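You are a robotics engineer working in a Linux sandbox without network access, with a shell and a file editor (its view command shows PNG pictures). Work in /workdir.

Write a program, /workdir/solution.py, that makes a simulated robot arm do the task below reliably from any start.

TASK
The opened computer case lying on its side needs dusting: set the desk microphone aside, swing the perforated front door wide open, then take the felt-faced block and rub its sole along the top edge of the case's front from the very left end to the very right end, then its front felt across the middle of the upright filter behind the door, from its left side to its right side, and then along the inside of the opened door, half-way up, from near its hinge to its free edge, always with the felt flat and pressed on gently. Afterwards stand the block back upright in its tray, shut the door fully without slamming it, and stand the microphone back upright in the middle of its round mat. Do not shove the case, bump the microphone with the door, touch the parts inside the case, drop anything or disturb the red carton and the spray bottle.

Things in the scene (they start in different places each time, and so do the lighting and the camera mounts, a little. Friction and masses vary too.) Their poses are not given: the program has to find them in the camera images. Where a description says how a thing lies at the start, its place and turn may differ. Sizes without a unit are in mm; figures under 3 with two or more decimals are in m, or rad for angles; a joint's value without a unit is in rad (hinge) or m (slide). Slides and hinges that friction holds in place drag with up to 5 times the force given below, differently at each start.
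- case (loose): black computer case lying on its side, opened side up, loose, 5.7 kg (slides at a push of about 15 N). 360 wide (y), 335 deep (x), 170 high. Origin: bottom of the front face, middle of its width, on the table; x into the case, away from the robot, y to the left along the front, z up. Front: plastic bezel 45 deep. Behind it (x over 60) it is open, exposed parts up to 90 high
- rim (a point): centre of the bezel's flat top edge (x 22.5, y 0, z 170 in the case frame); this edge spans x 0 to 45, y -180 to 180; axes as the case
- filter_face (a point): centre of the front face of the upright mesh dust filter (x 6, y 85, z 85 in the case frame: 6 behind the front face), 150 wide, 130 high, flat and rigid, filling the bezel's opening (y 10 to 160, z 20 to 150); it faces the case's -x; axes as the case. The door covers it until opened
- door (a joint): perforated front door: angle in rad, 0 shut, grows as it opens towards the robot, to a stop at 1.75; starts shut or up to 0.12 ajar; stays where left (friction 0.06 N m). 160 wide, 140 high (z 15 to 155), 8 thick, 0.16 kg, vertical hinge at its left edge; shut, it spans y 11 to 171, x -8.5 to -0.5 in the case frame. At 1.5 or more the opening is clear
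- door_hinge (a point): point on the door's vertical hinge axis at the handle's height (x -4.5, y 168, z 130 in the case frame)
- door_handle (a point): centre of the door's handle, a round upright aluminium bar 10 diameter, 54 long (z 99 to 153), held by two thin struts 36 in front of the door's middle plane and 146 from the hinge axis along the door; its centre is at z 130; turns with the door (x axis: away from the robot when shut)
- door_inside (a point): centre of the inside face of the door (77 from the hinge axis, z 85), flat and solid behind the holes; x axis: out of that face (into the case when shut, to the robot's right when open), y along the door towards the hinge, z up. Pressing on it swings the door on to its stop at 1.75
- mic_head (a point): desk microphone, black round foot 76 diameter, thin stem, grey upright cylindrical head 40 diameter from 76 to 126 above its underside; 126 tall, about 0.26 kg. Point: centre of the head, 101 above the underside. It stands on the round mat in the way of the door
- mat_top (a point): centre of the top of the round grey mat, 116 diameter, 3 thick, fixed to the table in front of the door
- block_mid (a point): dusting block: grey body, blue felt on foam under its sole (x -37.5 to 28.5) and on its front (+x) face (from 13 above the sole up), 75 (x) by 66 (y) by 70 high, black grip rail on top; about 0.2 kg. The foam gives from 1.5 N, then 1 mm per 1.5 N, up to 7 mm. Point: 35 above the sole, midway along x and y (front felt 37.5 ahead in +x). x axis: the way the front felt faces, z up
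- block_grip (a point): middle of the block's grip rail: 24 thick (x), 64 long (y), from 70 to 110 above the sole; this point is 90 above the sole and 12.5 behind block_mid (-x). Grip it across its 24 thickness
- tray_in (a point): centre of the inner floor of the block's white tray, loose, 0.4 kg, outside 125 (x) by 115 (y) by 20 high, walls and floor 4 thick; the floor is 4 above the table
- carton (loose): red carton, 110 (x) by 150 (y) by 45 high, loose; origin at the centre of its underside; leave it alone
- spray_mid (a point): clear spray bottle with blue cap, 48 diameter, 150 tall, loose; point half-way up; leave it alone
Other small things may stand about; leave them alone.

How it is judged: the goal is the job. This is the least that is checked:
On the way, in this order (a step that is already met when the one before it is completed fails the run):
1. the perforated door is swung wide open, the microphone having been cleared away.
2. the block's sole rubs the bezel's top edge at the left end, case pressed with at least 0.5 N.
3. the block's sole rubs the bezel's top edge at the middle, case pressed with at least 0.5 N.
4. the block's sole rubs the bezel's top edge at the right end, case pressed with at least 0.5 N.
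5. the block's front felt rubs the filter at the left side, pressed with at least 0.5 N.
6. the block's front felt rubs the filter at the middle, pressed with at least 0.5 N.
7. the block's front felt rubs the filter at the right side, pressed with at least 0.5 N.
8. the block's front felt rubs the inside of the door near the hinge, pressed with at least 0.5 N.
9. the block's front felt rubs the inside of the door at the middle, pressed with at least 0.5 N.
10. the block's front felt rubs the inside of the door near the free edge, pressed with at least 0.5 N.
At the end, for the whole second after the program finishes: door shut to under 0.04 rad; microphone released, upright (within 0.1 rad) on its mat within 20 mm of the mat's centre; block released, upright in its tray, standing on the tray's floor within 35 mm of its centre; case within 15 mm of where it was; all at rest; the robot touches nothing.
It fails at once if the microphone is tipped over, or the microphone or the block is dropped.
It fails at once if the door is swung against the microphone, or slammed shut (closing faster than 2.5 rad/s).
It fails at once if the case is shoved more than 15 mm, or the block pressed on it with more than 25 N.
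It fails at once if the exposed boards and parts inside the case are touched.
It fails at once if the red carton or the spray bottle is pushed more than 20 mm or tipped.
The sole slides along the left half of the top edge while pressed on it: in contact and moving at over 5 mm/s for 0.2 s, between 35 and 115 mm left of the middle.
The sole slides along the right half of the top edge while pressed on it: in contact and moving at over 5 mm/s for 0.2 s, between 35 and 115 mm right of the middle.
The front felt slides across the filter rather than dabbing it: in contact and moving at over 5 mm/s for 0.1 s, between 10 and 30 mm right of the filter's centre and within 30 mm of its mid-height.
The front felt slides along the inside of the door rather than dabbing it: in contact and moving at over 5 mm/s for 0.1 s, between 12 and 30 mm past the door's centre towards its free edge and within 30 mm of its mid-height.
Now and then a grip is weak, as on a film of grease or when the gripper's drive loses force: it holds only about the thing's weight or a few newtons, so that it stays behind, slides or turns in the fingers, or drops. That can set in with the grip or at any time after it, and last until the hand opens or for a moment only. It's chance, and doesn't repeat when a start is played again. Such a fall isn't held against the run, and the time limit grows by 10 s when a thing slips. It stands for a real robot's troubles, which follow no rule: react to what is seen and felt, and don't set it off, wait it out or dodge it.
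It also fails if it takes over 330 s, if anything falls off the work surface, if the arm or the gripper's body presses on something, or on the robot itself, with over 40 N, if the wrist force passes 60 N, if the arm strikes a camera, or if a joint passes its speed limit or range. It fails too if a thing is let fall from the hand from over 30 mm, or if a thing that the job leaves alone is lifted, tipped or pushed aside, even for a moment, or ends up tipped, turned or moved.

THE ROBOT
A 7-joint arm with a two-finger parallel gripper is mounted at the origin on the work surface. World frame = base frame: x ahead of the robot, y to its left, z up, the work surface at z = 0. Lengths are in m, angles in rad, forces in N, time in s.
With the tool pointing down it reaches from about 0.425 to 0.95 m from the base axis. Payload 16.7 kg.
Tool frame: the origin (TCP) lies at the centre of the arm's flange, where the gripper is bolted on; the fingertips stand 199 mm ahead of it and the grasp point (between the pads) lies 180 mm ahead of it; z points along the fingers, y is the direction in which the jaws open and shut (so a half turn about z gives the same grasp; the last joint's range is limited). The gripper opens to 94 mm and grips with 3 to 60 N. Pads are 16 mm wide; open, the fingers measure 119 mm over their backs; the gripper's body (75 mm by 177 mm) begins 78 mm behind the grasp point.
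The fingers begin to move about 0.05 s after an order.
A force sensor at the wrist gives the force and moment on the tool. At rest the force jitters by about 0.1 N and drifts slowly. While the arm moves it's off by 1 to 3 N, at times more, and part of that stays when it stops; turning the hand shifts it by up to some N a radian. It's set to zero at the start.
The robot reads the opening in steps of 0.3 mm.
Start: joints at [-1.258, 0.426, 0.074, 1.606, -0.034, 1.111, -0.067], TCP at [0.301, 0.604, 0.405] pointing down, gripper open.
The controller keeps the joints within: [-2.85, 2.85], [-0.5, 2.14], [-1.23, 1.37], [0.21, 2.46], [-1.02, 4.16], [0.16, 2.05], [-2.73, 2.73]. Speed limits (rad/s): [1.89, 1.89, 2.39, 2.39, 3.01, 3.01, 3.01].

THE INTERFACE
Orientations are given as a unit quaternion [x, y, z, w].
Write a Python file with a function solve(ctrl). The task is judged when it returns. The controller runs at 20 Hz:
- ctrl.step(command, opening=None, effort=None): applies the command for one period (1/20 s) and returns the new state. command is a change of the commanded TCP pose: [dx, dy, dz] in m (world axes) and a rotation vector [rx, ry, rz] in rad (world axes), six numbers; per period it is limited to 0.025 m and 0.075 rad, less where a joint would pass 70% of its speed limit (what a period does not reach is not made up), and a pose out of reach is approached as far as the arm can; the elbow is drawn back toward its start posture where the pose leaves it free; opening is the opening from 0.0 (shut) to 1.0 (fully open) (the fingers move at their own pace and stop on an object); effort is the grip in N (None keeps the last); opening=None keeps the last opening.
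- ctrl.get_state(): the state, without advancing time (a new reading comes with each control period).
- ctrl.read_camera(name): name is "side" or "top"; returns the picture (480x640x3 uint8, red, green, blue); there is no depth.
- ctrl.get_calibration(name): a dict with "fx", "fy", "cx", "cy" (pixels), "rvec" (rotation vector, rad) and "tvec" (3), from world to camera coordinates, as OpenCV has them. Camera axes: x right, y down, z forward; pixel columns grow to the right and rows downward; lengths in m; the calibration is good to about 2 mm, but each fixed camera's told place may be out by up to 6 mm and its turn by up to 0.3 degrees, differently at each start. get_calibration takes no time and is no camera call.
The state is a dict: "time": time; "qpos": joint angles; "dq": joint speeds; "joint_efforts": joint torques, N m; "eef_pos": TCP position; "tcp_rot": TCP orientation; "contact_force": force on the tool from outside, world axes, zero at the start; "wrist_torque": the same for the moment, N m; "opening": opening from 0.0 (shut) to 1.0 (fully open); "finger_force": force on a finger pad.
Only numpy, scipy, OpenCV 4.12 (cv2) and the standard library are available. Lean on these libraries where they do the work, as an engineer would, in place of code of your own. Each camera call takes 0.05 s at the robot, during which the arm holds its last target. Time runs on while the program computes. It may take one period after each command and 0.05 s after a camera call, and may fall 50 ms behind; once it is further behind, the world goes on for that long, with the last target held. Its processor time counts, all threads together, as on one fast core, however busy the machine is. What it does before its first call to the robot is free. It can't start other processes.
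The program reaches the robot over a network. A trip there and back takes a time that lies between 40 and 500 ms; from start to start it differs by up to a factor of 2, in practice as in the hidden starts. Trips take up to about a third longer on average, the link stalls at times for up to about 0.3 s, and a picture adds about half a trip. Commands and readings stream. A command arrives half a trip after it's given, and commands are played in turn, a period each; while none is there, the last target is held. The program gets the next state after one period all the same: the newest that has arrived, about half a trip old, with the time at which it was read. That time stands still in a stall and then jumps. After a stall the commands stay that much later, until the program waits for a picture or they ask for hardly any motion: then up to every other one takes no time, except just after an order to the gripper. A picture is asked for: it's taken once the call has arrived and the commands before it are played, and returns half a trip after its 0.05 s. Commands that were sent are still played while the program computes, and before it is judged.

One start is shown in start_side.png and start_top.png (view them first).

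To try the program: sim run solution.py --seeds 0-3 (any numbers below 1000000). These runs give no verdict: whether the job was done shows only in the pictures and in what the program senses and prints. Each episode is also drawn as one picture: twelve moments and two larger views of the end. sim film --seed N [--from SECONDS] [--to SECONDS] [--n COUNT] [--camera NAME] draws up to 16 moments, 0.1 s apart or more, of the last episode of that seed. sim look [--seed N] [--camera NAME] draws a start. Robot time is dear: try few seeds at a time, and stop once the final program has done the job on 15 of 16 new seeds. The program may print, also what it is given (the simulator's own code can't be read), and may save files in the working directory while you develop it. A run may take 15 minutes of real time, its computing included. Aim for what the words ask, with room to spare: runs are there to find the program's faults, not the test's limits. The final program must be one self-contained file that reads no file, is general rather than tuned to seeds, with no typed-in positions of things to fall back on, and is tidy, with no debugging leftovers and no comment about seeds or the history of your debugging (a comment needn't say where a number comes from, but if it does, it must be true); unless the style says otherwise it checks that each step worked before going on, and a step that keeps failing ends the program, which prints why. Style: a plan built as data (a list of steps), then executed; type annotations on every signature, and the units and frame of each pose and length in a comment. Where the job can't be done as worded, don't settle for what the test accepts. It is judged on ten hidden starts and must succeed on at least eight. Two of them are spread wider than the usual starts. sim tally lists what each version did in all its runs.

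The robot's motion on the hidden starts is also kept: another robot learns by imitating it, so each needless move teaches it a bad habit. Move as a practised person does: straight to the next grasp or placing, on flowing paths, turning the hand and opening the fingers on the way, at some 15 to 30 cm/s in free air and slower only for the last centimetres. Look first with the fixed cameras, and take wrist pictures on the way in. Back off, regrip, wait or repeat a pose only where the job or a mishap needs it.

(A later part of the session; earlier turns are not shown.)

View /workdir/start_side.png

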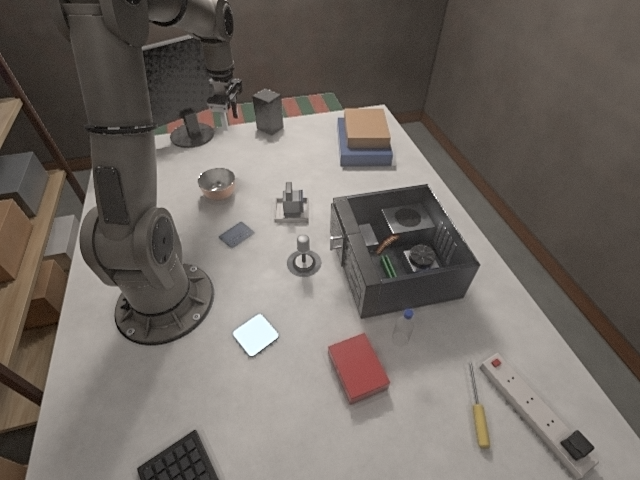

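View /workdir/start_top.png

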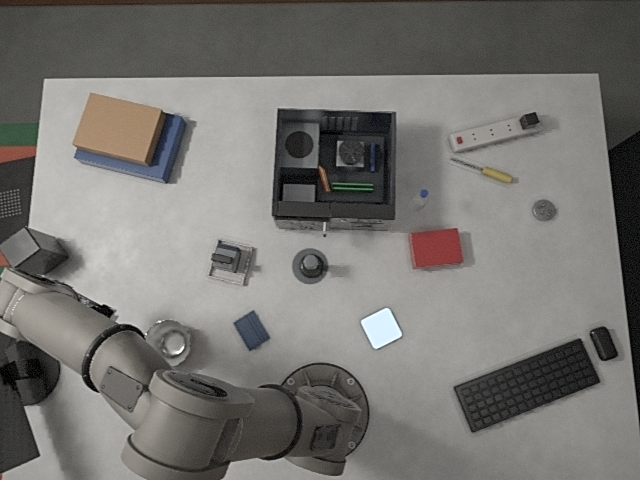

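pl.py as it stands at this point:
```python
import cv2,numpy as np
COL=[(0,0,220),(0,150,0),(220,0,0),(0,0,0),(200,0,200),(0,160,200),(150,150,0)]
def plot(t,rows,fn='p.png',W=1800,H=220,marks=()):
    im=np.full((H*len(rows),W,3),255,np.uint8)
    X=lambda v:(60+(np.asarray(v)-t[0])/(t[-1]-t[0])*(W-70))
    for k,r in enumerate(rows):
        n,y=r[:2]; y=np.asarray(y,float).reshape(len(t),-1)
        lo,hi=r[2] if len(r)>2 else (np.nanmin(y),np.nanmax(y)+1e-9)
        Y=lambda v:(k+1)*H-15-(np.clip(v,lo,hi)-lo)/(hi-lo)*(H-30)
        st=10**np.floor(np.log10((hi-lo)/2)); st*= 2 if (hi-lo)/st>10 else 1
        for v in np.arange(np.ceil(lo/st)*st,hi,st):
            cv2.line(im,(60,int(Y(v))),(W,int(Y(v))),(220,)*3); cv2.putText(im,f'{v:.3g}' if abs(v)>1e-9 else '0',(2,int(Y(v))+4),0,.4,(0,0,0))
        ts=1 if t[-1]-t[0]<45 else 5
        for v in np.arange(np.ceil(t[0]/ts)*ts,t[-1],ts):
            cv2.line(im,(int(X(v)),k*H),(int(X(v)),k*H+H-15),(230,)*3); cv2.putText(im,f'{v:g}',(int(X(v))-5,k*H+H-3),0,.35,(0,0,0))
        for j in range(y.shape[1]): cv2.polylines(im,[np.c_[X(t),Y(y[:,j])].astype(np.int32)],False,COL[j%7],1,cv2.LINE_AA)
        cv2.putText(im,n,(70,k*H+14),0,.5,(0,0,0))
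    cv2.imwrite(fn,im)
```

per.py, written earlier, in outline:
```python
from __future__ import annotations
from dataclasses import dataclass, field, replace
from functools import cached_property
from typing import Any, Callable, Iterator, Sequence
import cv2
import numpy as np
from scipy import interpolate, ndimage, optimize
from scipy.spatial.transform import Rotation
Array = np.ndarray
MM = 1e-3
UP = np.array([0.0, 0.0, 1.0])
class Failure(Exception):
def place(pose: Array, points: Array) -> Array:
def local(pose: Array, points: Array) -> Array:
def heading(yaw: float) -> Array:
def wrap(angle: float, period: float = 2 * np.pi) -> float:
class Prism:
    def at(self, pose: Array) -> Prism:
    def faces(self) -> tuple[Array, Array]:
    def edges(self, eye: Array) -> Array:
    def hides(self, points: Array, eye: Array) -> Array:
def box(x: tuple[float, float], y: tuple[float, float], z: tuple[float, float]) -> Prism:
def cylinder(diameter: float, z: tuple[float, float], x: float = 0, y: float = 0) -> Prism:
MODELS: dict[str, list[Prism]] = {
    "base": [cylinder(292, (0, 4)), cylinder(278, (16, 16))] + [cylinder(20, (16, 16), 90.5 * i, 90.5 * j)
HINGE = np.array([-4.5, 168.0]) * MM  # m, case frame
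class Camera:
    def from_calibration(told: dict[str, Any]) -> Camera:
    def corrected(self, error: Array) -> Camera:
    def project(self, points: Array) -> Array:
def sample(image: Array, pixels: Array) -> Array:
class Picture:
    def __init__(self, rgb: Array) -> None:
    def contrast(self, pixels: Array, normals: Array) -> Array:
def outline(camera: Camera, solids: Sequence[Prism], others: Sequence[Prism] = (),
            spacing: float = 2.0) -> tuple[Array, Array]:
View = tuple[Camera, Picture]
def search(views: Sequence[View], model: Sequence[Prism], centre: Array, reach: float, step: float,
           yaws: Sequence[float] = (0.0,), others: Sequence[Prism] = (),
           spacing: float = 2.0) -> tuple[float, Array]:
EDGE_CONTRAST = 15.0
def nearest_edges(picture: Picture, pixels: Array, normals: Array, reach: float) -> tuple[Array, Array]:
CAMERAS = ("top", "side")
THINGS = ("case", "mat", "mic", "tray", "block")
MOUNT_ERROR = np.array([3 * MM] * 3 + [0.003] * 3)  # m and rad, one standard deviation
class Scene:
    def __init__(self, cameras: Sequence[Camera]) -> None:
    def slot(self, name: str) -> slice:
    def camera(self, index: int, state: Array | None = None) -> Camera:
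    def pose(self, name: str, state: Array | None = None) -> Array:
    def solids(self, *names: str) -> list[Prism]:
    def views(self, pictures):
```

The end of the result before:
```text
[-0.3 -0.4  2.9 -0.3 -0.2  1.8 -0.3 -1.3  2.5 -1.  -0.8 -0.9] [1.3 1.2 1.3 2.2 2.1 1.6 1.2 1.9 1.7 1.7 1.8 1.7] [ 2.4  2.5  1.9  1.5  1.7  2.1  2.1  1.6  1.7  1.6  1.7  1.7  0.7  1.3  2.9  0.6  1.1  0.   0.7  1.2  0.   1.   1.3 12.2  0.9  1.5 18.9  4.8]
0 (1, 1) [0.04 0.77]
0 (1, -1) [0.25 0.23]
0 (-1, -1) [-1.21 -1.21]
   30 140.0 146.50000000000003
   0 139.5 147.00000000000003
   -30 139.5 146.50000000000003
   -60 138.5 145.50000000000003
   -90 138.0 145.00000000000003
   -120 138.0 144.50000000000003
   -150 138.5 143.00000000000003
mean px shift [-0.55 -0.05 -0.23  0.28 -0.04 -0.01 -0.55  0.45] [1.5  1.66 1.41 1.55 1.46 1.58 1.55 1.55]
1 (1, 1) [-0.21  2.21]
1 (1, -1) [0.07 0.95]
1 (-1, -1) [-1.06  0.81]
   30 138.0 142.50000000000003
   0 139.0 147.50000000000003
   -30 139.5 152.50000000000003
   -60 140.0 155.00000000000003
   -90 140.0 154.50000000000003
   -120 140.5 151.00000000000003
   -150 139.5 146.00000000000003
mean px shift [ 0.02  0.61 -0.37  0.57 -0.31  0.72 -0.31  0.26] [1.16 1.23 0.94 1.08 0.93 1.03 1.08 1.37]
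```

```bash
cd /workdir; cat > mot.py <<'E'

PERIOD=0.05; GRASP=0.18; STROKE=0.094; TURN_RADIUS=0.2

def path(points, speed, start=0.0, end=0.0, rounding=0.05, accel=0.6):
    scale=np.array([1,1,1,TURN_RADIUS])
    pts=np.array(points,float)*scale
    pts=pts[np.r_[True,np.linalg.norm(np.diff(pts,axis=0),axis=1)>1e-6]]
    if len(pts)<2: return pts/scale
    knots=[pts[0]]; t=np.linspace(0,1,15)[:,None]
    for a,b,c in zip(pts,pts[1:],pts[2:]):
        enter,leave=(b+(e-b)*min(.49,rounding/np.linalg.norm(e-b)) for e in (a,c))
        knots+=list((1-t)**2*enter+2*t*(1-t)*b+t*t*leave)
    knots=np.array(knots+[pts[-1]])
    run=np.r_[0,np.cumsum(np.linalg.norm(np.diff(knots,axis=0),axis=1))]
    s=np.linspace(0,run[-1],max(9,int(run[-1]/MM)))
    curve=interpolate.make_interp_spline(run,knots,k=1)
    bend=np.linalg.norm(np.gradient(np.gradient(curve(s),s,axis=0),s,axis=0),axis=1)
    cap=np.minimum(speed**2,accel/(ndimage.uniform_filter1d(bend,5)+1e-3)); cap[[0,-1]]=start**2,end**2
    v=np.sqrt((cap+2*accel*abs(s[:,None]-s)).min(1))
    time=np.r_[0,np.cumsum(2*np.diff(s)/(v[1:]+v[:-1]))]
    ticks=np.linspace(0,time[-1],int(np.ceil(time[-1]/PERIOD))+1)[1:]
    return curve(np.interp(ticks,time,s))/scale

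class Arm:
    def __init__(self,ctrl):
        self.ctrl=ctrl; self.width=STROKE; self.effort=10; self.bias=np.zeros(3)
        self.read(ctrl.step(np.zeros(6))); self.goal=self.pose.copy(); self.recent=[]
    def read(self,s):
        self.state=s
        m=Rotation.from_quat(s['tcp_rot']).as_matrix()
        self.pose=np.r_[s['eef_pos']+GRASP*m[:,2],wrap(np.arctan2(m[1,0],m[0,0])-np.pi/2)+np.pi/2]
        self.gap=s['opening']*STROKE
    def tick(self,pose):
        d=pose-self.goal; self.goal=np.array(pose)
        self.read(self.ctrl.step(np.r_[d[:3],0,0,d[3]],self.width/STROKE,self.effort))
    def move(self,*pts,speed=.25,**k):
        for p in path([self.goal,*pts],speed,**k): self.tick(p)
    def wait(self,T):
        for _ in range(round(T/PERIOD)): self.tick(self.goal)

def solve(ctrl):
    pics=[Picture(ctrl.read_camera(n)) for n in CAMERAS]
    sc=survey([Camera.from_calibration(ctrl.get_calibration(n)) for n in CAMERAS],pics)
    a=Arm(ctrl); M=ctrl.mark
    case=sc.pose('case'); cy=case[2]
    up=lambda p,z:np.r_[p[:2],z,p[3]]
    C=lambda x,y,z,yaw:np.r_[place(case,np.array([x,y,z])*MM),cy+yaw]
    def handle(t): return np.r_[place(np.r_[place(case,HINGE),cy-t],np.array([-36,-146,135])*MM),cy-t+np.pi]
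    mic=np.r_[sc.pose('mic')[:2],.104,cy+np.pi]
    a.width=.066; a.move(up(mic,.225),mic); a.wait(.2); M('mic')
    a.width=0;a.effort=15;a.wait(1)
    park=C(-110,-70,101,np.pi)
    a.move(up(mic,.119),up(park,.119),up(park,.105),end=.01);M('put'); a.move(up(park,.1003),speed=.01,start=.01); a.wait(.5)
    a.width=.06;a.wait(.4)
    t0=sc.state[-1]; h=handle(t0)
    a.move(up(park,.2),up(h,.2),h); M('handle'); a.width=0;a.effort=8;a.wait(1.5);M('swing')
    u=np.linspace(0,1,80)
    for t in t0+(1.68-t0)*(3*u*u-2*u**3): a.tick(handle(t))
    a.wait(.5);M('stop')
    for t in np.arange(1.68,1.775,.002): a.tick(handle(t))
    a.wait(.5);a.move(handle(1.75)); a.width=.034;a.wait(.6)
    b=sc.pose('block'); g=np.r_[place(b,np.array([-.0125,0,.095])),b[2]+np.pi/2]
    a.width=.048
    a.move(up(a.goal,.21),up(g,.21),g);M('block');a.wait(.2);a.width=0;a.effort=55;a.wait(1)
    H=np.pi/2
    r=C(12.5,163,261,H)
    a.move(up(g,.3),up(r,.3),up(r,.266));a.wait(.5);M('rim')
    a.move(up(r,.259),speed=.008);a.wait(.5);a.move(C(12.5,-163,259,H),speed=.08);a.wait(.5)
    a.move(C(12.5,-163,280,H),C(-75,0,280,H),C(-75,115,280,H),C(-75,115,137,H),C(-55,122,137,H));a.wait(.5);M('filter')
    a.move(C(-42.5,122,137,H),speed=.008);a.wait(.5);a.move(C(-42.5,48,137,H),speed=.04);a.wait(.5)
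    def D(n,s): return np.r_[place(np.r_[place(case,HINGE),cy-1.75],np.array([54+n,-s,137])*MM),cy-1.75+np.pi+H]
    a.move(C(-80,50,137,H),D(30,75),D(8,42));a.wait(.5);M('door')
    a.move(D(-1.5,42),speed=.008);a.wait(.5);a.move(D(-1.5,135),speed=.04);a.wait(.5)
    a.move(D(20,135),up(D(20,135),.29),up(g,.29),up(g,.1),end=.01);M('tray');a.move(up(g,.094),speed=.01,start=.01);a.wait(.5);a.width=.048;a.wait(.5)
    h=handle(1.75);a.move(up(g,.21),up(h,.21),h);M('shut');a.width=0;a.effort=8;a.wait(1.2)
    for t in 1.75-1.69*(3*u*u-2*u**3): a.tick(handle(t))
    for t in np.arange(.06,-.02,-.002): a.tick(handle(t))
    a.wait(.5);a.width=.04;a.wait(.6);a.move(up(a.goal,.25))
E
cat > logger.py <<'E'

import pickle as _pk, hashlib as _hl, traceback as _tb
_solve=solve
class _Log:
    def __init__(s,c): s.c=c; s.L=[]; s.M=[]; s.I=[]; s.hook=globals().get('_hook')
    def step(s,d,opening=None,effort=None):
        if s.hook: d,opening,effort=s.hook(s,d,opening,effort)
        r=s.c.step(d,opening,effort); s.L.append((np.array(d),opening,effort,r)); return r
    def read_camera(s,n):
        im=s.c.read_camera(n); s.I.append((s.c.get_state()['time'],n,im,s.c.get_state())); return im
    def mark(s,m): s.M.append((s.c.get_state()['time'],m))
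    def __getattr__(s,k): return getattr(s.c,k)
def solve(ctrl):
    c=_Log(ctrl)
    _p=print
    globals()['print']=lambda *a:(c.mark(' '.join(map(str,a))),_p('%.1f'%ctrl.get_state()['time'],*a))
    try: _solve(c)
    except Exception: _p(_tb.format_exc())
    cal={n:ctrl.get_calibration(n) for n in ('top','side')}
    h=_hl.md5(repr(cal['top']).encode()).hexdigest()[:6]; _p('LOG',h)
    _pk.dump(dict(L=c.L,M=c.M,I=c.I,cal=cal),open(f'logs/{h}.pkl','wb'))
E
cat > run.sh <<'E'
#!/bin/bash
# usage: run.sh seeds files...
S=$1; shift; mkdir -p logs; cat "$@" logger.py > dev.py; sim run dev.py --seeds $S > out.txt; cat out.txt
python3 - <<'P'
import re,os
for s,h in re.findall(r'seed (\d+):(?:(?!\nseed \d+:).)*?LOG (\w+)',open('out.txt').read(),re.S): os.rename(f'logs/{h}.pkl',f'logs/s{s}.pkl')
P
E
chmod +x run.sh; cat > sh.py <<'E'
import pickle,numpy as np,sys
from pl import *
from scipy.spatial.transform import Rotation as R
D=pickle.load(open(f'logs/s{sys.argv[1]}.pkl','rb'));L=D['L']
g=lambda k:np.array([l[3][k] for l in L])
t=g('time');m=(t>=float(sys.argv[2]))&(t<=float(sys.argv[3]))
r=R.from_quat(g('tcp_rot')); p=g('eef_pos')+r.apply([0,0,.18]); T=g('wrist_torque')
c=np.cumsum([l[0] for l in L],0)[:,:3]+p[0]
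Fm=np.c_[-T[:,1],T[:,0]]/.18
plot(t[m],[('pos',p[m]),('err mm',(c-p)[m]*1e3,(-3,3)),('F',g('contact_force')[m],(-12,12)),('F from moment, Tz*10',np.c_[Fm,T[:,2]*10][m],(-10,10)),('gap mm, finger N',np.c_[g('opening')*94,g('finger_force')][m]),('speed',np.linalg.norm(np.diff(c,axis=0,prepend=c[:1]),axis=1)[m]*20)],H=250)
print([(round(a,1),b[:12]) for a,b in D['M']])
E
./run.sh 0 per.py mot.py; python3 sh.py 0 0 27; cp p.png p1.png;  python3 sh.py 0 27 70
```

View /workdir/p1.png

View /workdir/p.png

```text
seed 0: ran (65.52 s, 0.79 s of it while the program computed)
  peaks (forces smoothed over 0.04 s; joint_speed as a share of its limit): {'wrist_N': 17.24, 'joint_speed': 0.42}
  printed:
    LOG d2adeb
seed 0 drawn, picture: /workdir/pics/film_30_0.png
1 run
[(4.4, 'mic'), (6.6, 'put'), (9.8, 'handle'), (11.3, 'swing'), (15.8, 'stop'), (21.5, 'block'), (25.9, 'rim'), (35.3, 'filter'), (42.7, 'door'), (51.3, 'tray'), (54.9, 'shut')]
[(4.4, 'mic'), (6.6, 'put'), (9.8, 'handle'), (11.3, 'swing'), (15.8, 'stop'), (21.5, 'block'), (25.9, 'rim'), (35.3, 'filter'), (42.7, 'door'), (51.3, 'tray'), (54.9, 'shut')]
```

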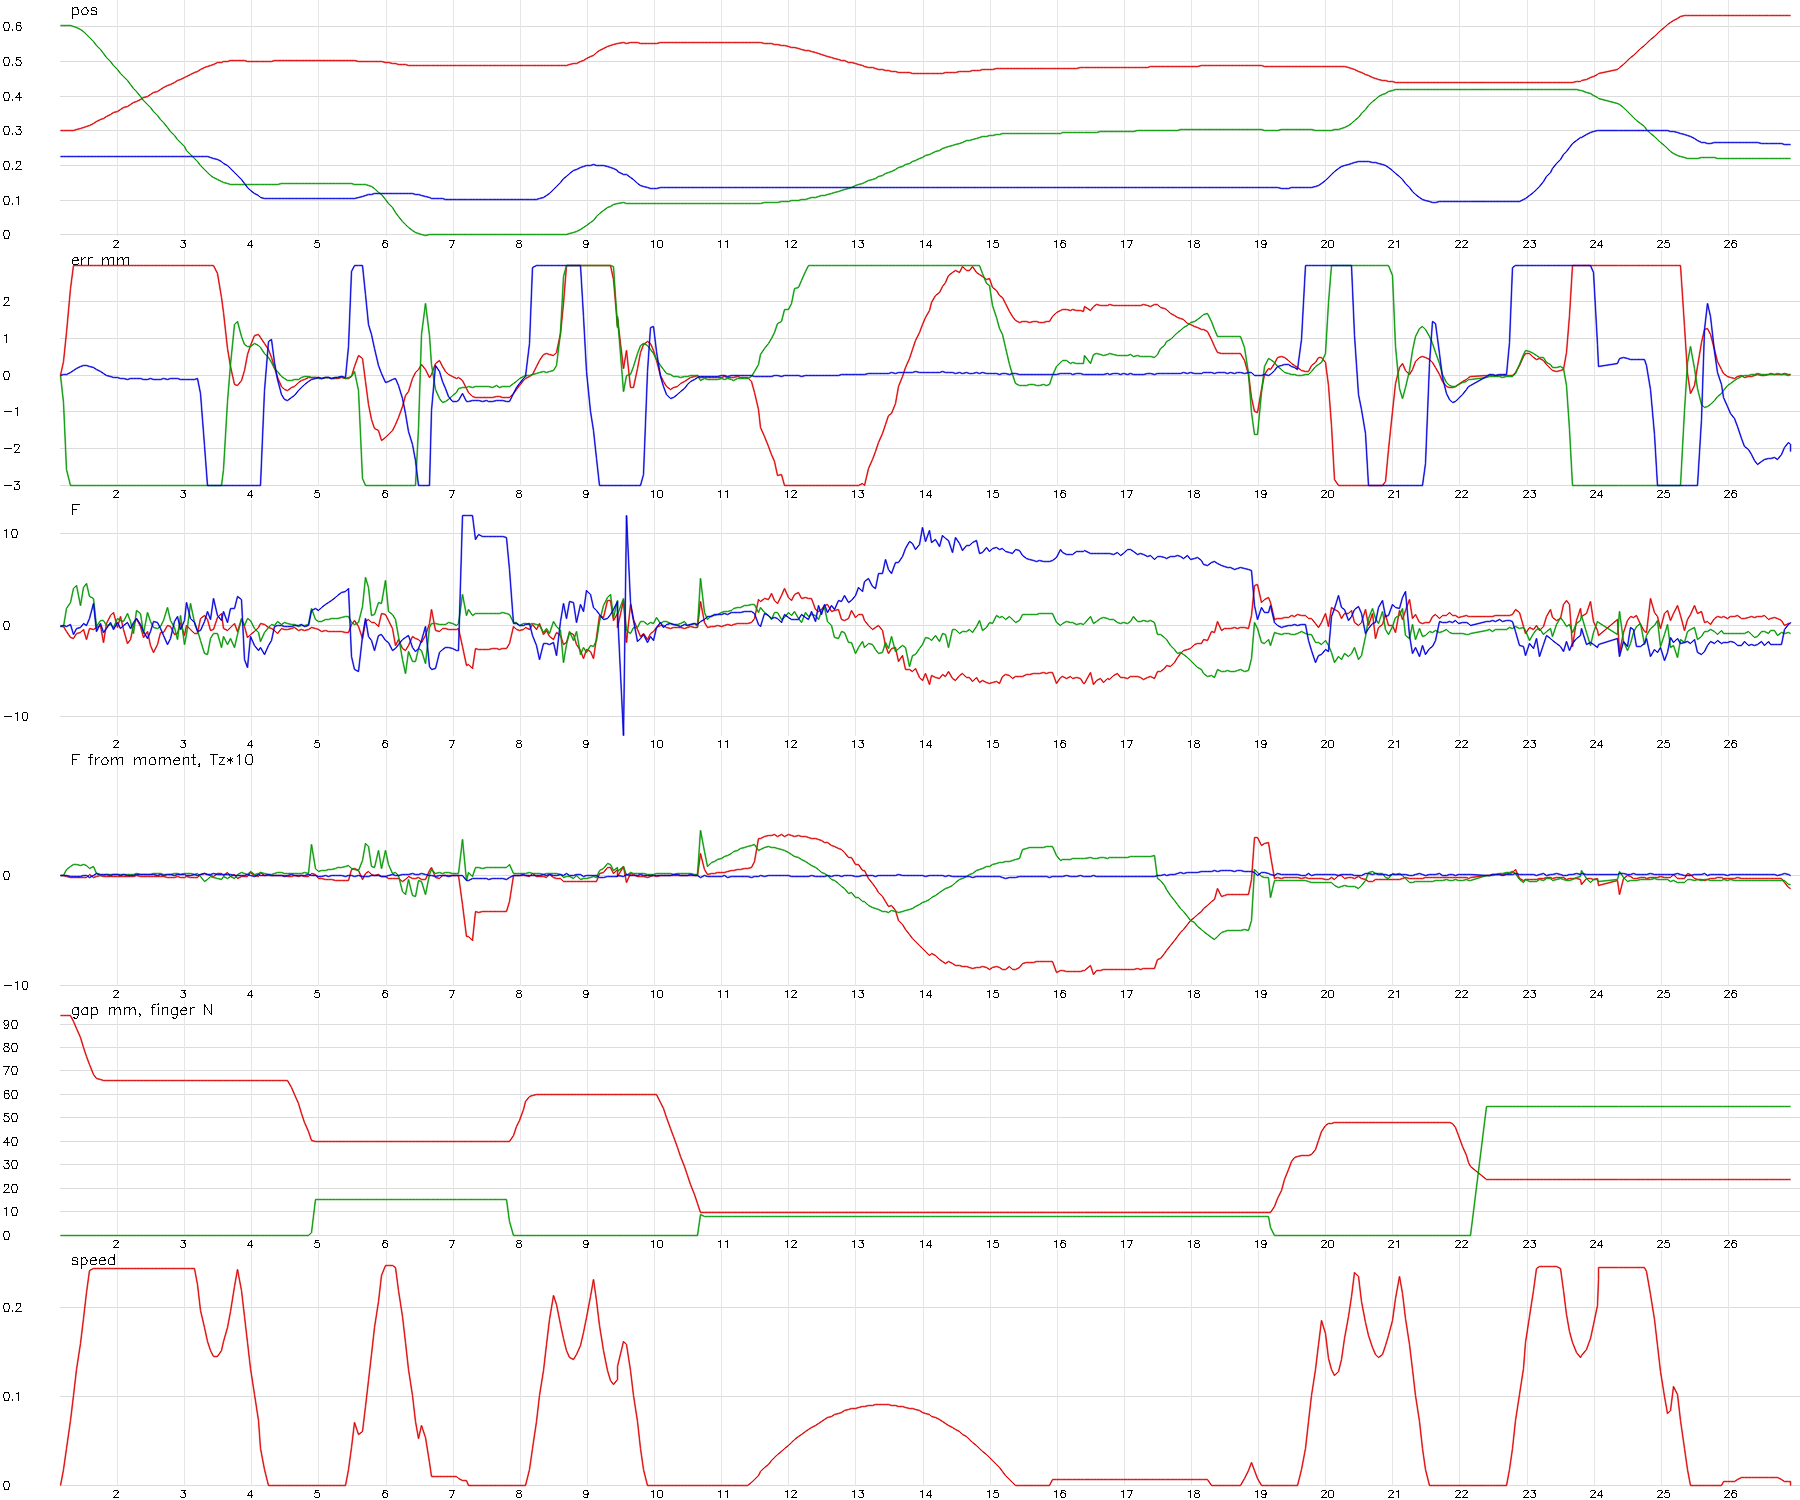

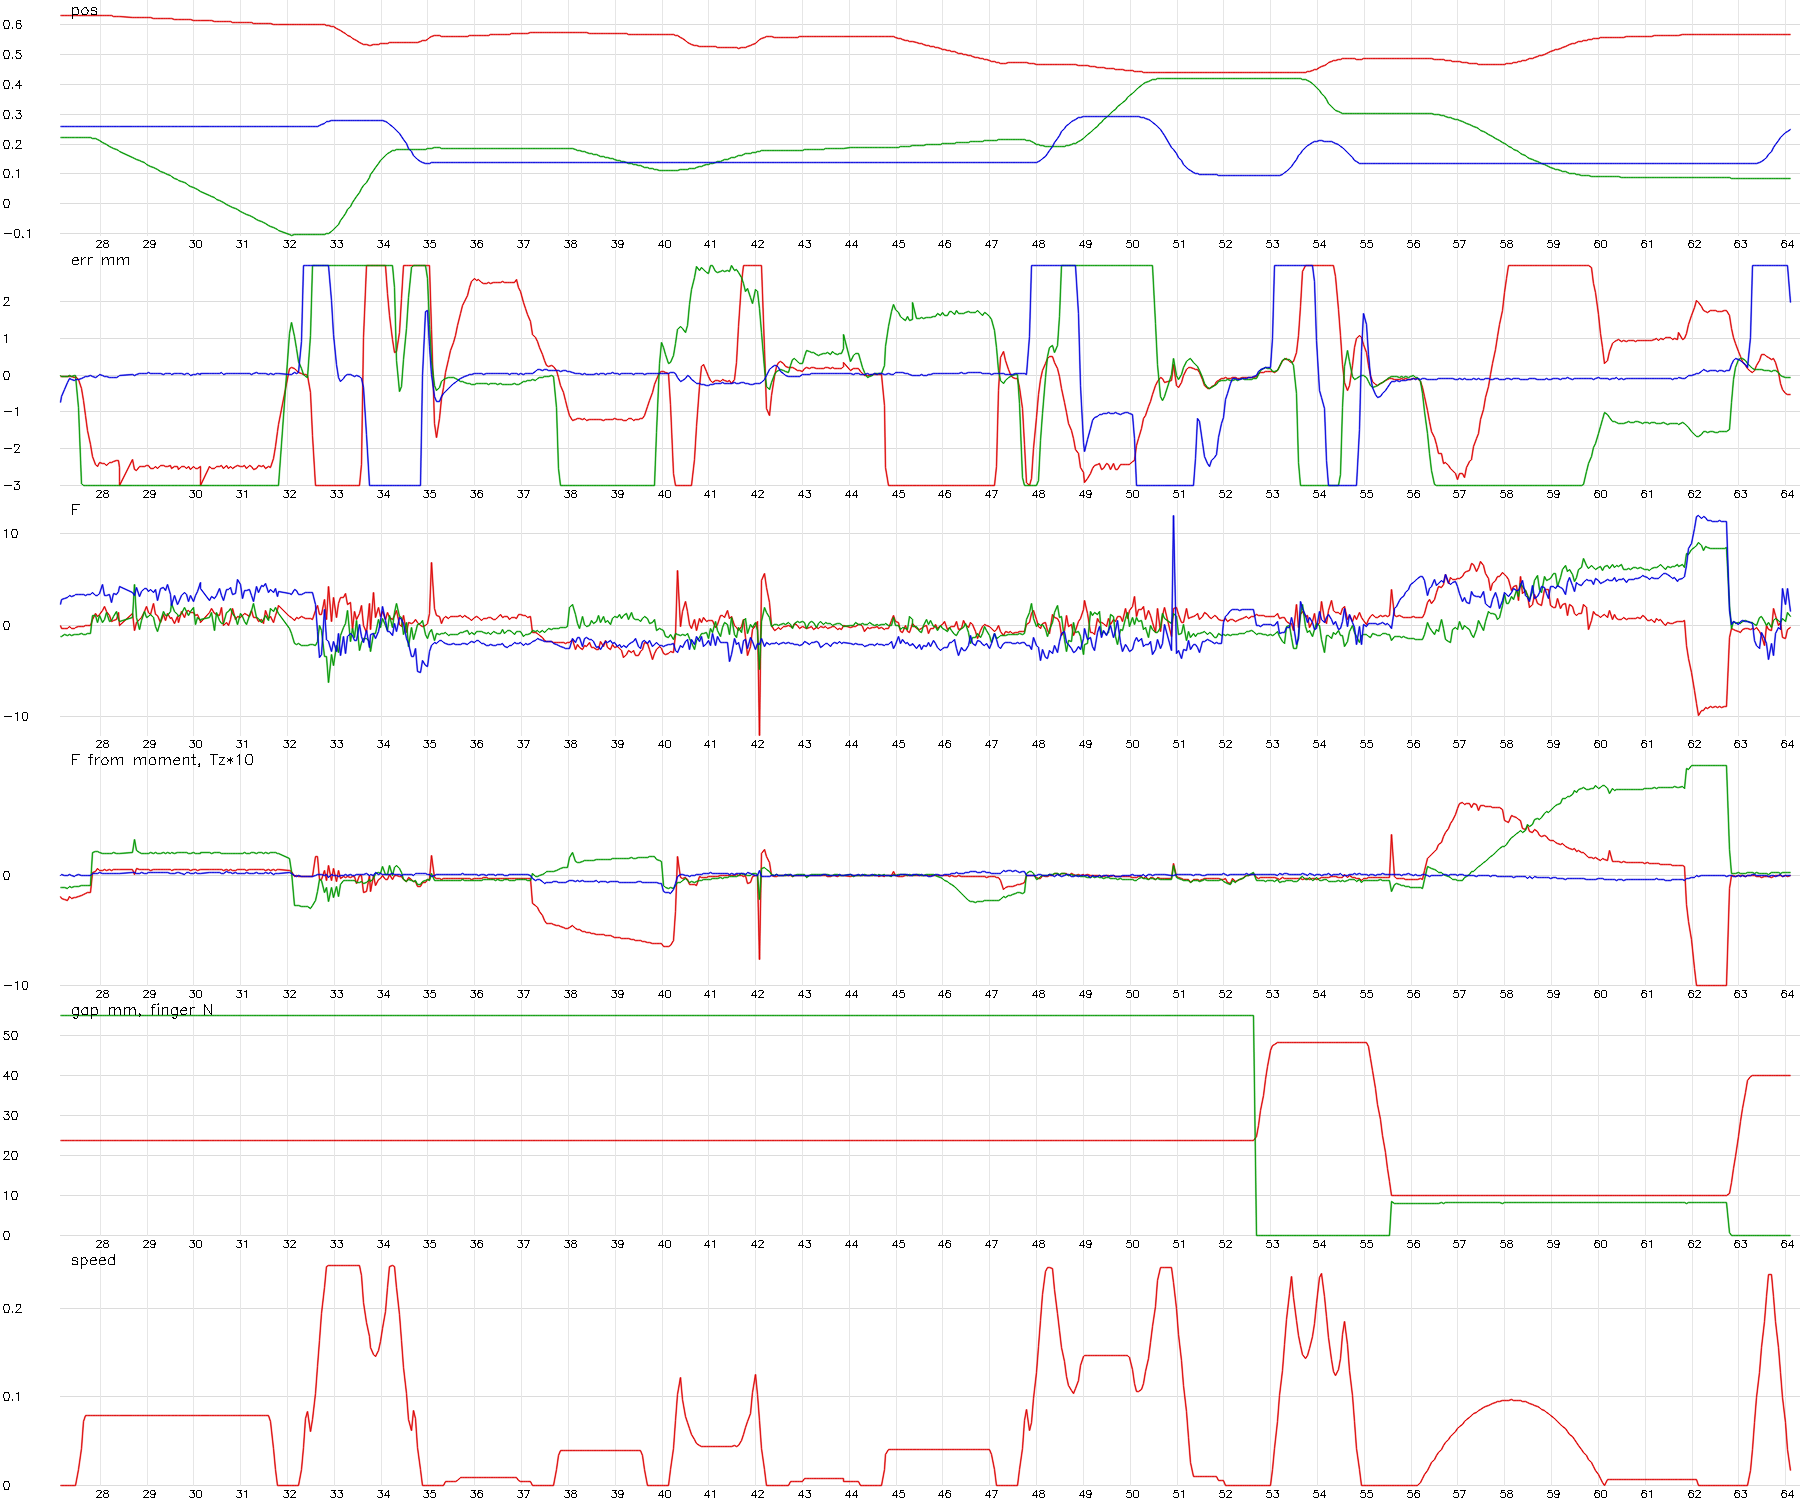

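```bash
cd /workdir; cat > an.py <<'E'
from per import *
import pickle
np.set_printoptions(precision=2,suppress=True,linewidth=200)
D=pickle.load(open('logs/s0.pkl','rb'));L=D['L']
sc=survey([Camera.from_calibration(D['cal'][n]) for n in CAMERAS],[Picture(i[2]) for i in D['I'][:2]])
case=sc.pose('case');print(case*1e3,sc.state[-1])
g=lambda k:np.array([l[3][k] for l in L])
t=g('time');r=Rotation.from_quat(g('tcp_rot')); p=g('eef_pos')+r.apply([0,0,.18]); T=g('wrist_torque');F=g('contact_force')
m=r.as_matrix();yaw=np.arctan2(m[:,1,0],m[:,0,0])
def door(a,b,k):
  for i in np.nonzero((t>a)&(t<b))[0][::k]:
    fr=np.r_[place(case,HINGE),yaw[i]-np.pi];f=local(np.r_[0,0,fr[2]],np.array([-T[i,1],T[i,0]])/.18)
    print('%.2f ang %.3f'%(t[i],wrap(case[2]-fr[2])),(local(fr,p[i])-[-.036,-.146,.135])*1e3,f,local(np.r_[0,0,fr[2]],F[i]),m[i,:2,2]*1e3)
door(10.4,19.5,5);print();door(55.2,63,6)
for a,b in((26.6,27.3),(36.9,37.7)):
  for i in np.nonzero((t>a)&(t<b))[0]: print(t[i],local(case,p[i])*1e3,F[i],T[i])
E
python3 an.py; sim film --seed 0 --from 8 --to 50 --n 16
```

View /workdir/pics/film_30_0.png

```text
[ 604.5    59.72 -100.52] 0.09487908408955488
10.44 ang 0.095 [0.17 0.08 0.36] [-0.07  0.09] [-0.43  0.26  0.09] [0.6  0.15]
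10.69 ang 0.095 [0.02 0.16 0.05] [1.15 4.33] [1.5  5.41 0.33] [0.18 0.16]
10.94 ang 0.095 [0.03 0.13 0.04] [-0.05  1.43] [-0.26  1.14  1.11] [0.14 0.1 ]
11.18 ang 0.095 [0.01 0.15 0.03] [-0.    2.13] [-0.25  1.74  1.31] [0.13 0.1 ]
11.44 ang 0.095 [0.04 0.11 0.02] [0.16 2.75] [-0.17  2.22  1.51] [0.14 0.1 ]
11.69 ang 0.109 [ 0.37 -0.    0.04] [2.96 3.25] [2.48 1.63 1.07] [0.56 0.02]
11.93 ang 0.156 [ 0.17 -0.06  0.02] [2.86 3.04] [3.68 1.8  1.1 ] [ 0.2  -0.02]
12.19 ang 0.235 [ 0.1  -0.15  0.03] [2.88 2.48] [2.61 1.15 1.17] [ 0.12 -0.12]
12.44 ang 0.336 [ 0.11 -0.37  0.02] [2.72 1.8 ] [1.05 1.18 2.07] [-0.05 -0.28]
12.68 ang 0.453 [ 0.16 -0.57  0.  ] [2.5  0.91] [ 2.03 -0.33  1.72] [-0.2  -0.44]
12.93 ang 0.587 [ 0.23 -0.8  -0.02] [ 2.22 -0.22] [ 2.49 -0.48  2.72] [-0.49 -0.61]
13.19 ang 0.737 [ 0.33 -1.04 -0.04] [ 1.82 -2.13] [ 1.44 -1.44  5.06] [-0.86 -0.82]
13.44 ang 0.886 [ 0.38 -1.23 -0.05] [ 1.41 -3.87] [ 0.3  -2.94  7.14] [-1.26 -0.94]
13.69 ang 1.036 [ 0.45 -1.42 -0.08] [ 1.08 -5.47] [ 0.68 -3.97  7.46] [-1.71 -1.1 ]
13.94 ang 1.181 [ 0.44 -1.51 -0.07] [ 0.75 -6.94] [ 0.8  -6.25  8.77] [-2.02 -1.05]
14.18 ang 1.312 [ 0.38 -1.56 -0.07] [ 0.73 -7.51] [ 0.2  -5.89  9.35] [-2.18 -0.97]
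14.43 ang 1.433 [ 0.32 -1.57 -0.07] [ 0.65 -8.07] [ 0.33 -5.91  7.9 ] [-2.25 -0.82]
14.69 ang 1.539 [ 0.27 -1.57 -0.05] [ 0.53 -8.35] [ 0.83 -5.7   8.7 ] [-2.25 -0.64]
14.94 ang 1.617 [ 0.24 -1.54 -0.04] [ 0.47 -8.46] [ 1.17 -6.19  8.42] [-2.17 -0.51]
15.18 ang 1.665 [ 0.2  -1.53 -0.04] [ 0.51 -8.63] [ 0.19 -5.71  8.29] [-2.15 -0.41]
15.44 ang 1.681 [ 0.17 -1.51 -0.03] [ 0.32 -8.56] [ 0.66 -5.65  8.15] [-2.06 -0.34]
15.69 ang 1.681 [ 0.11 -1.51 -0.02] [-0.83 -8.2 ] [-0.06 -5.48  6.95] [-1.97 -0.17]
15.93 ang 1.681 [ 0.11 -1.5  -0.01] [-0.89 -8.23] [-0.18 -5.34  7.01] [-1.95 -0.15]
16.19 ang 1.689 [ 0.32 -1.55 -0.04] [ 0.49 -8.84] [ 0.93 -5.57  7.72] [-2.17 -0.41]
16.40 ang 1.698 [ 0.31 -1.54 -0.02] [ 0.51 -8.81] [ 1.33 -6.28  8.11] [-2.13 -0.38]
16.69 ang 1.707 [ 0.29 -1.55 -0.02] [ 0.51 -8.75] [ 0.7  -6.28  7.76] [-2.11 -0.36]
16.94 ang 1.717 [ 0.32 -1.54 -0.02] [ 0.57 -8.69] [ 1.23 -5.58  7.59] [-2.1  -0.36]
17.19 ang 1.727 [ 0.32 -1.53 -0.02] [ 0.53 -8.67] [ 1.07 -5.58  7.72] [-2.08 -0.36]
17.44 ang 1.737 [ 0.3  -1.55 -0.02] [ 0.57 -8.65] [ 1.26 -5.69  7.16] [-2.09 -0.34]
17.69 ang 1.748 [ 0.77 -1.19 -0.05] [ 3.56 -5.61] [ 3.4  -3.69  7.45] [-1.87 -0.86]
17.94 ang 1.758 [ 1.12 -0.83 -0.05] [ 4.94 -3.26] [ 4.13 -1.52  7.54] [-1.58 -1.18]
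18.18 ang 1.768 [ 1.37 -0.55 -0.07] [ 5.82 -1.42] [5.52 0.02 6.61] [-1.37 -1.43]
18.44 ang 1.776 [ 1.46 -0.32 -0.06] [ 5.54 -0.3 ] [4.97 0.98 6.54] [-1.1  -1.53]
18.69 ang 1.776 [ 1.43 -0.3  -0.05] [ 5.36 -0.16] [4.87 1.12 6.17] [-1.03 -1.45]
18.94 ang 1.772 [ 1.03 -0.2   0.  ] [-1.51  3.08] [-1.58  4.02  2.16] [-0.55 -0.94]
19.18 ang 1.750 [ 0.41 -0.   -0.  ] [1.43 2.29] [1.51 2.94 2.12] [ 0.01 -0.16]
19.44 ang 1.750 [ 0.15 -0.37 -0.28] [ 0.54 -0.09] [ 0.61  1.07 -0.11] [-0.75 -0.31]

55.24 ang 1.750 [-0.38  0.16  0.54] [ 0.53 -0.11] [0.75 1.11 0.19] [0.65 0.61]
55.53 ang 1.750 [-0.1   0.08  0.25] [ 0.53 -0.12] [ 0.74  1.23 -0.02] [0.35 0.36]
55.83 ang 1.750 [-0.08  0.09  0.14] [ 1.02 -0.08] [0.98 1.16 3.09] [0.21 0.22]
56.13 ang 1.750 [-0.08  0.07  0.11] [ 1.17 -0.05] [1.27 1.18 5.06] [0.19 0.21]
56.44 ang 1.739 [-0.45  0.2   0.13] [-1.04  1.68] [-0.01  2.4   4.2 ] [0.63 0.59]
56.74 ang 1.678 [-0.13  0.24  0.11] [-0.7   3.76] [0.35 5.76 5.47] [0.49 0.25]
57.04 ang 1.575 [0.08 0.42 0.1 ] [-0.21  6.47] [-0.96  5.04  3.49] [0.81 0.18]
57.34 ang 1.435 [0.06 0.38 0.1 ] [-0.13  6.5 ] [1.6  6.52 3.23] [0.9  0.29]
57.64 ang 1.270 [-0.06  0.26  0.1 ] [-0.19  6.4 ] [-0.49  5.25  2.02] [0.85 0.41]
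57.94 ang 1.087 [-0.2   0.17  0.11] [-0.21  6.5 ] [0.17 6.11 2.65] [0.79 0.55]
58.24 ang 0.896 [-0.35  0.16  0.1 ] [-0.31  6.4 ] [-0.86  5.68  3.79] [0.7  0.62]
58.53 ang 0.710 [-0.43  0.21  0.1 ] [-0.43  5.91] [-0.66  3.28  2.57] [0.63 0.7 ]
58.84 ang 0.523 [-0.5   0.33  0.12] [-0.38  6.65] [0.05 6.58 4.08] [0.6  0.81]
59.13 ang 0.363 [-0.58  0.51  0.1 ] [-0.27  7.01] [0.75 5.03 4.31] [0.49 0.92]
59.44 ang 0.223 [-0.58  0.74  0.12] [-0.14  7.69] [0.13 5.89 4.3 ] [0.44 1.09]
59.74 ang 0.122 [-0.62  0.92  0.09] [-0.    7.98] [0.45 6.74 4.97] [0.28 1.19]
60.04 ang 0.066 [-0.61  1.    0.1 ] [0.02 8.07] [-0.24  6.4   4.53] [0.21 1.2 ]
60.34 ang 0.055 [-0.73  1.03  0.09] [0.01 7.82] [0.19 6.34 5.14] [0.08 1.18]
60.64 ang 0.042 [-0.77  1.04  0.09] [0.04 7.87] [-0.23  6.22  5.01] [0.02 1.16]
60.94 ang 0.030 [-0.78  1.1   0.09] [0.1  7.89] [0.21 6.29 5.45] [0.   1.22]
61.23 ang 0.019 [-0.75  1.09  0.11] [0.11 7.95] [-0.    6.3   5.04] [0.02 1.24]
61.53 ang 0.007 [-0.77  1.11  0.08] [0.09 8.02] [-0.5   6.23  5.28] [-0.04  1.22]
61.84 ang -0.005 [-0.73  1.13  0.1 ] [0.03 7.9 ] [-0.07  6.25  5.32] [0.02 1.26]
62.14 ang -0.018 [-2.08  1.5  -0.05] [-13.31  10.65] [-10.64   8.2   12.79] [-2.42  1.44]
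62.43 ang -0.021 [-2.26  1.5  -0.12] [-11.55   9.88] [-9.65  7.59 11.34] [-2.74  1.39]
62.73 ang -0.021 [-2.27  1.5  -0.12] [-11.51   9.86] [-9.55  7.67 11.26] [-2.71  1.36]
26.6333 [ 12.46 162.99 263.2 ] [ 0.68 -0.58 -2.13] [-0.09  0.06  0.01]
26.6917 [ 12.48 162.98 262.77] [ 0.77 -0.56 -2.12] [-0.09  0.06  0.01]
26.7333 [ 12.48 162.96 262.42] [ 0.73 -1.12 -2.13] [-0.09  0.05 -0.  ]
26.7917 [ 12.48 162.99 261.96] [ 0.53 -0.87 -2.17] [-0.09  0.06  0.  ]
26.8417 [ 12.47 162.99 261.57] [-0.1  -0.98 -0.49] [-0.09  0.12  0.01]
26.8917 [ 12.48 163.01 261.24] [ 0.2  -0.83  0.06] [-0.15  0.2   0.  ]
26.9167 [ 12.5  163.   261.09] [ 0.17 -0.92  0.3 ] [-0.16  0.22 -0.01]
26.9167 [ 12.5  163.   261.09] [ 0.17 -0.92  0.3 ] [-0.16  0.22 -0.01]
26.9167 [ 12.5  163.   261.09] [ 0.17 -0.92  0.3 ] [-0.16  0.22 -0.01]
26.9167 [ 12.5  163.   261.09] [ 0.17 -0.92  0.3 ] [-0.16  0.22 -0.01]
27.1417 [ 12.54 163.02 259.75] [-0.11 -1.27  2.26] [-0.2   0.35 -0.01]
27.1833 [ 12.53 163.03 259.59] [-0.43 -1.23  2.79] [-0.21  0.39  0.  ]
27.2417 [ 12.53 163.05 259.39] [-0.43 -1.03  2.9 ] [-0.21  0.41 -0.01]
27.2917 [ 12.55 163.05 259.19] [-0.34 -1.1   2.99] [-0.22  0.42 -0.  ]
36.9417 [-45.9  122.01 136.97] [ 1.13 -0.7  -2.02] [-0.08  0.05  0.01]
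36.9833 [-45.58 121.99 136.96] [ 1.19 -0.67 -1.86] [-0.08  0.05  0.  ]
37.0417 [-45.08 121.99 136.98] [ 1.05 -1.27 -2.23] [-0.08  0.05  0.01]
37.0917 [-44.71 121.99 136.96] [ 1.05 -1.01 -1.99] [-0.08  0.05  0.01]
37.1333 [-44.37 121.99 136.97] [ 0.82 -1.03 -2.14] [-0.08  0.05  0.  ]
37.1833 [-43.97 121.99 136.96] [ 0.88 -0.98 -1.98] [-0.08  0.06 -0.  ]
37.2417 [-43.62 122.01 136.95] [-0.84 -0.62 -1.81] [ 0.02  0.47 -0.03]
37.2917 [-43.53 122.04 136.91] [-0.81 -0.72 -1.72] [-0.02  0.5  -0.05]
37.3417 [-43.41 122.01 136.86] [-0.92 -0.55 -1.47] [-0.02  0.54 -0.04]
37.3917 [-43.26 122.   136.86] [-1.14 -0.81 -1.6 ] [-0.    0.6  -0.04]
37.4417 [-43.07 122.02 136.86] [-1.4  -0.64 -1.71] [ 0.01  0.65 -0.06]
37.4917 [-42.9  122.01 136.86] [-1.74 -0.77 -1.75] [ 0.03  0.74 -0.08]
37.5417 [-42.76 122.01 136.85] [-1.77 -0.61 -1.8 ] [ 0.05  0.79 -0.06]
37.5833 [-42.73 122.02 136.87] [-1.8  -0.37 -1.75] [ 0.06  0.79 -0.07]
37.6333 [-42.75 122.   136.87] [-1.75 -0.47 -1.84] [ 0.05  0.79 -0.07]
37.6833 [-42.73 122.01 136.88] [-1.88 -0.39 -2.  ] [ 0.06  0.8  -0.06]
picture: /workdir/pics/part_0_0.png
```

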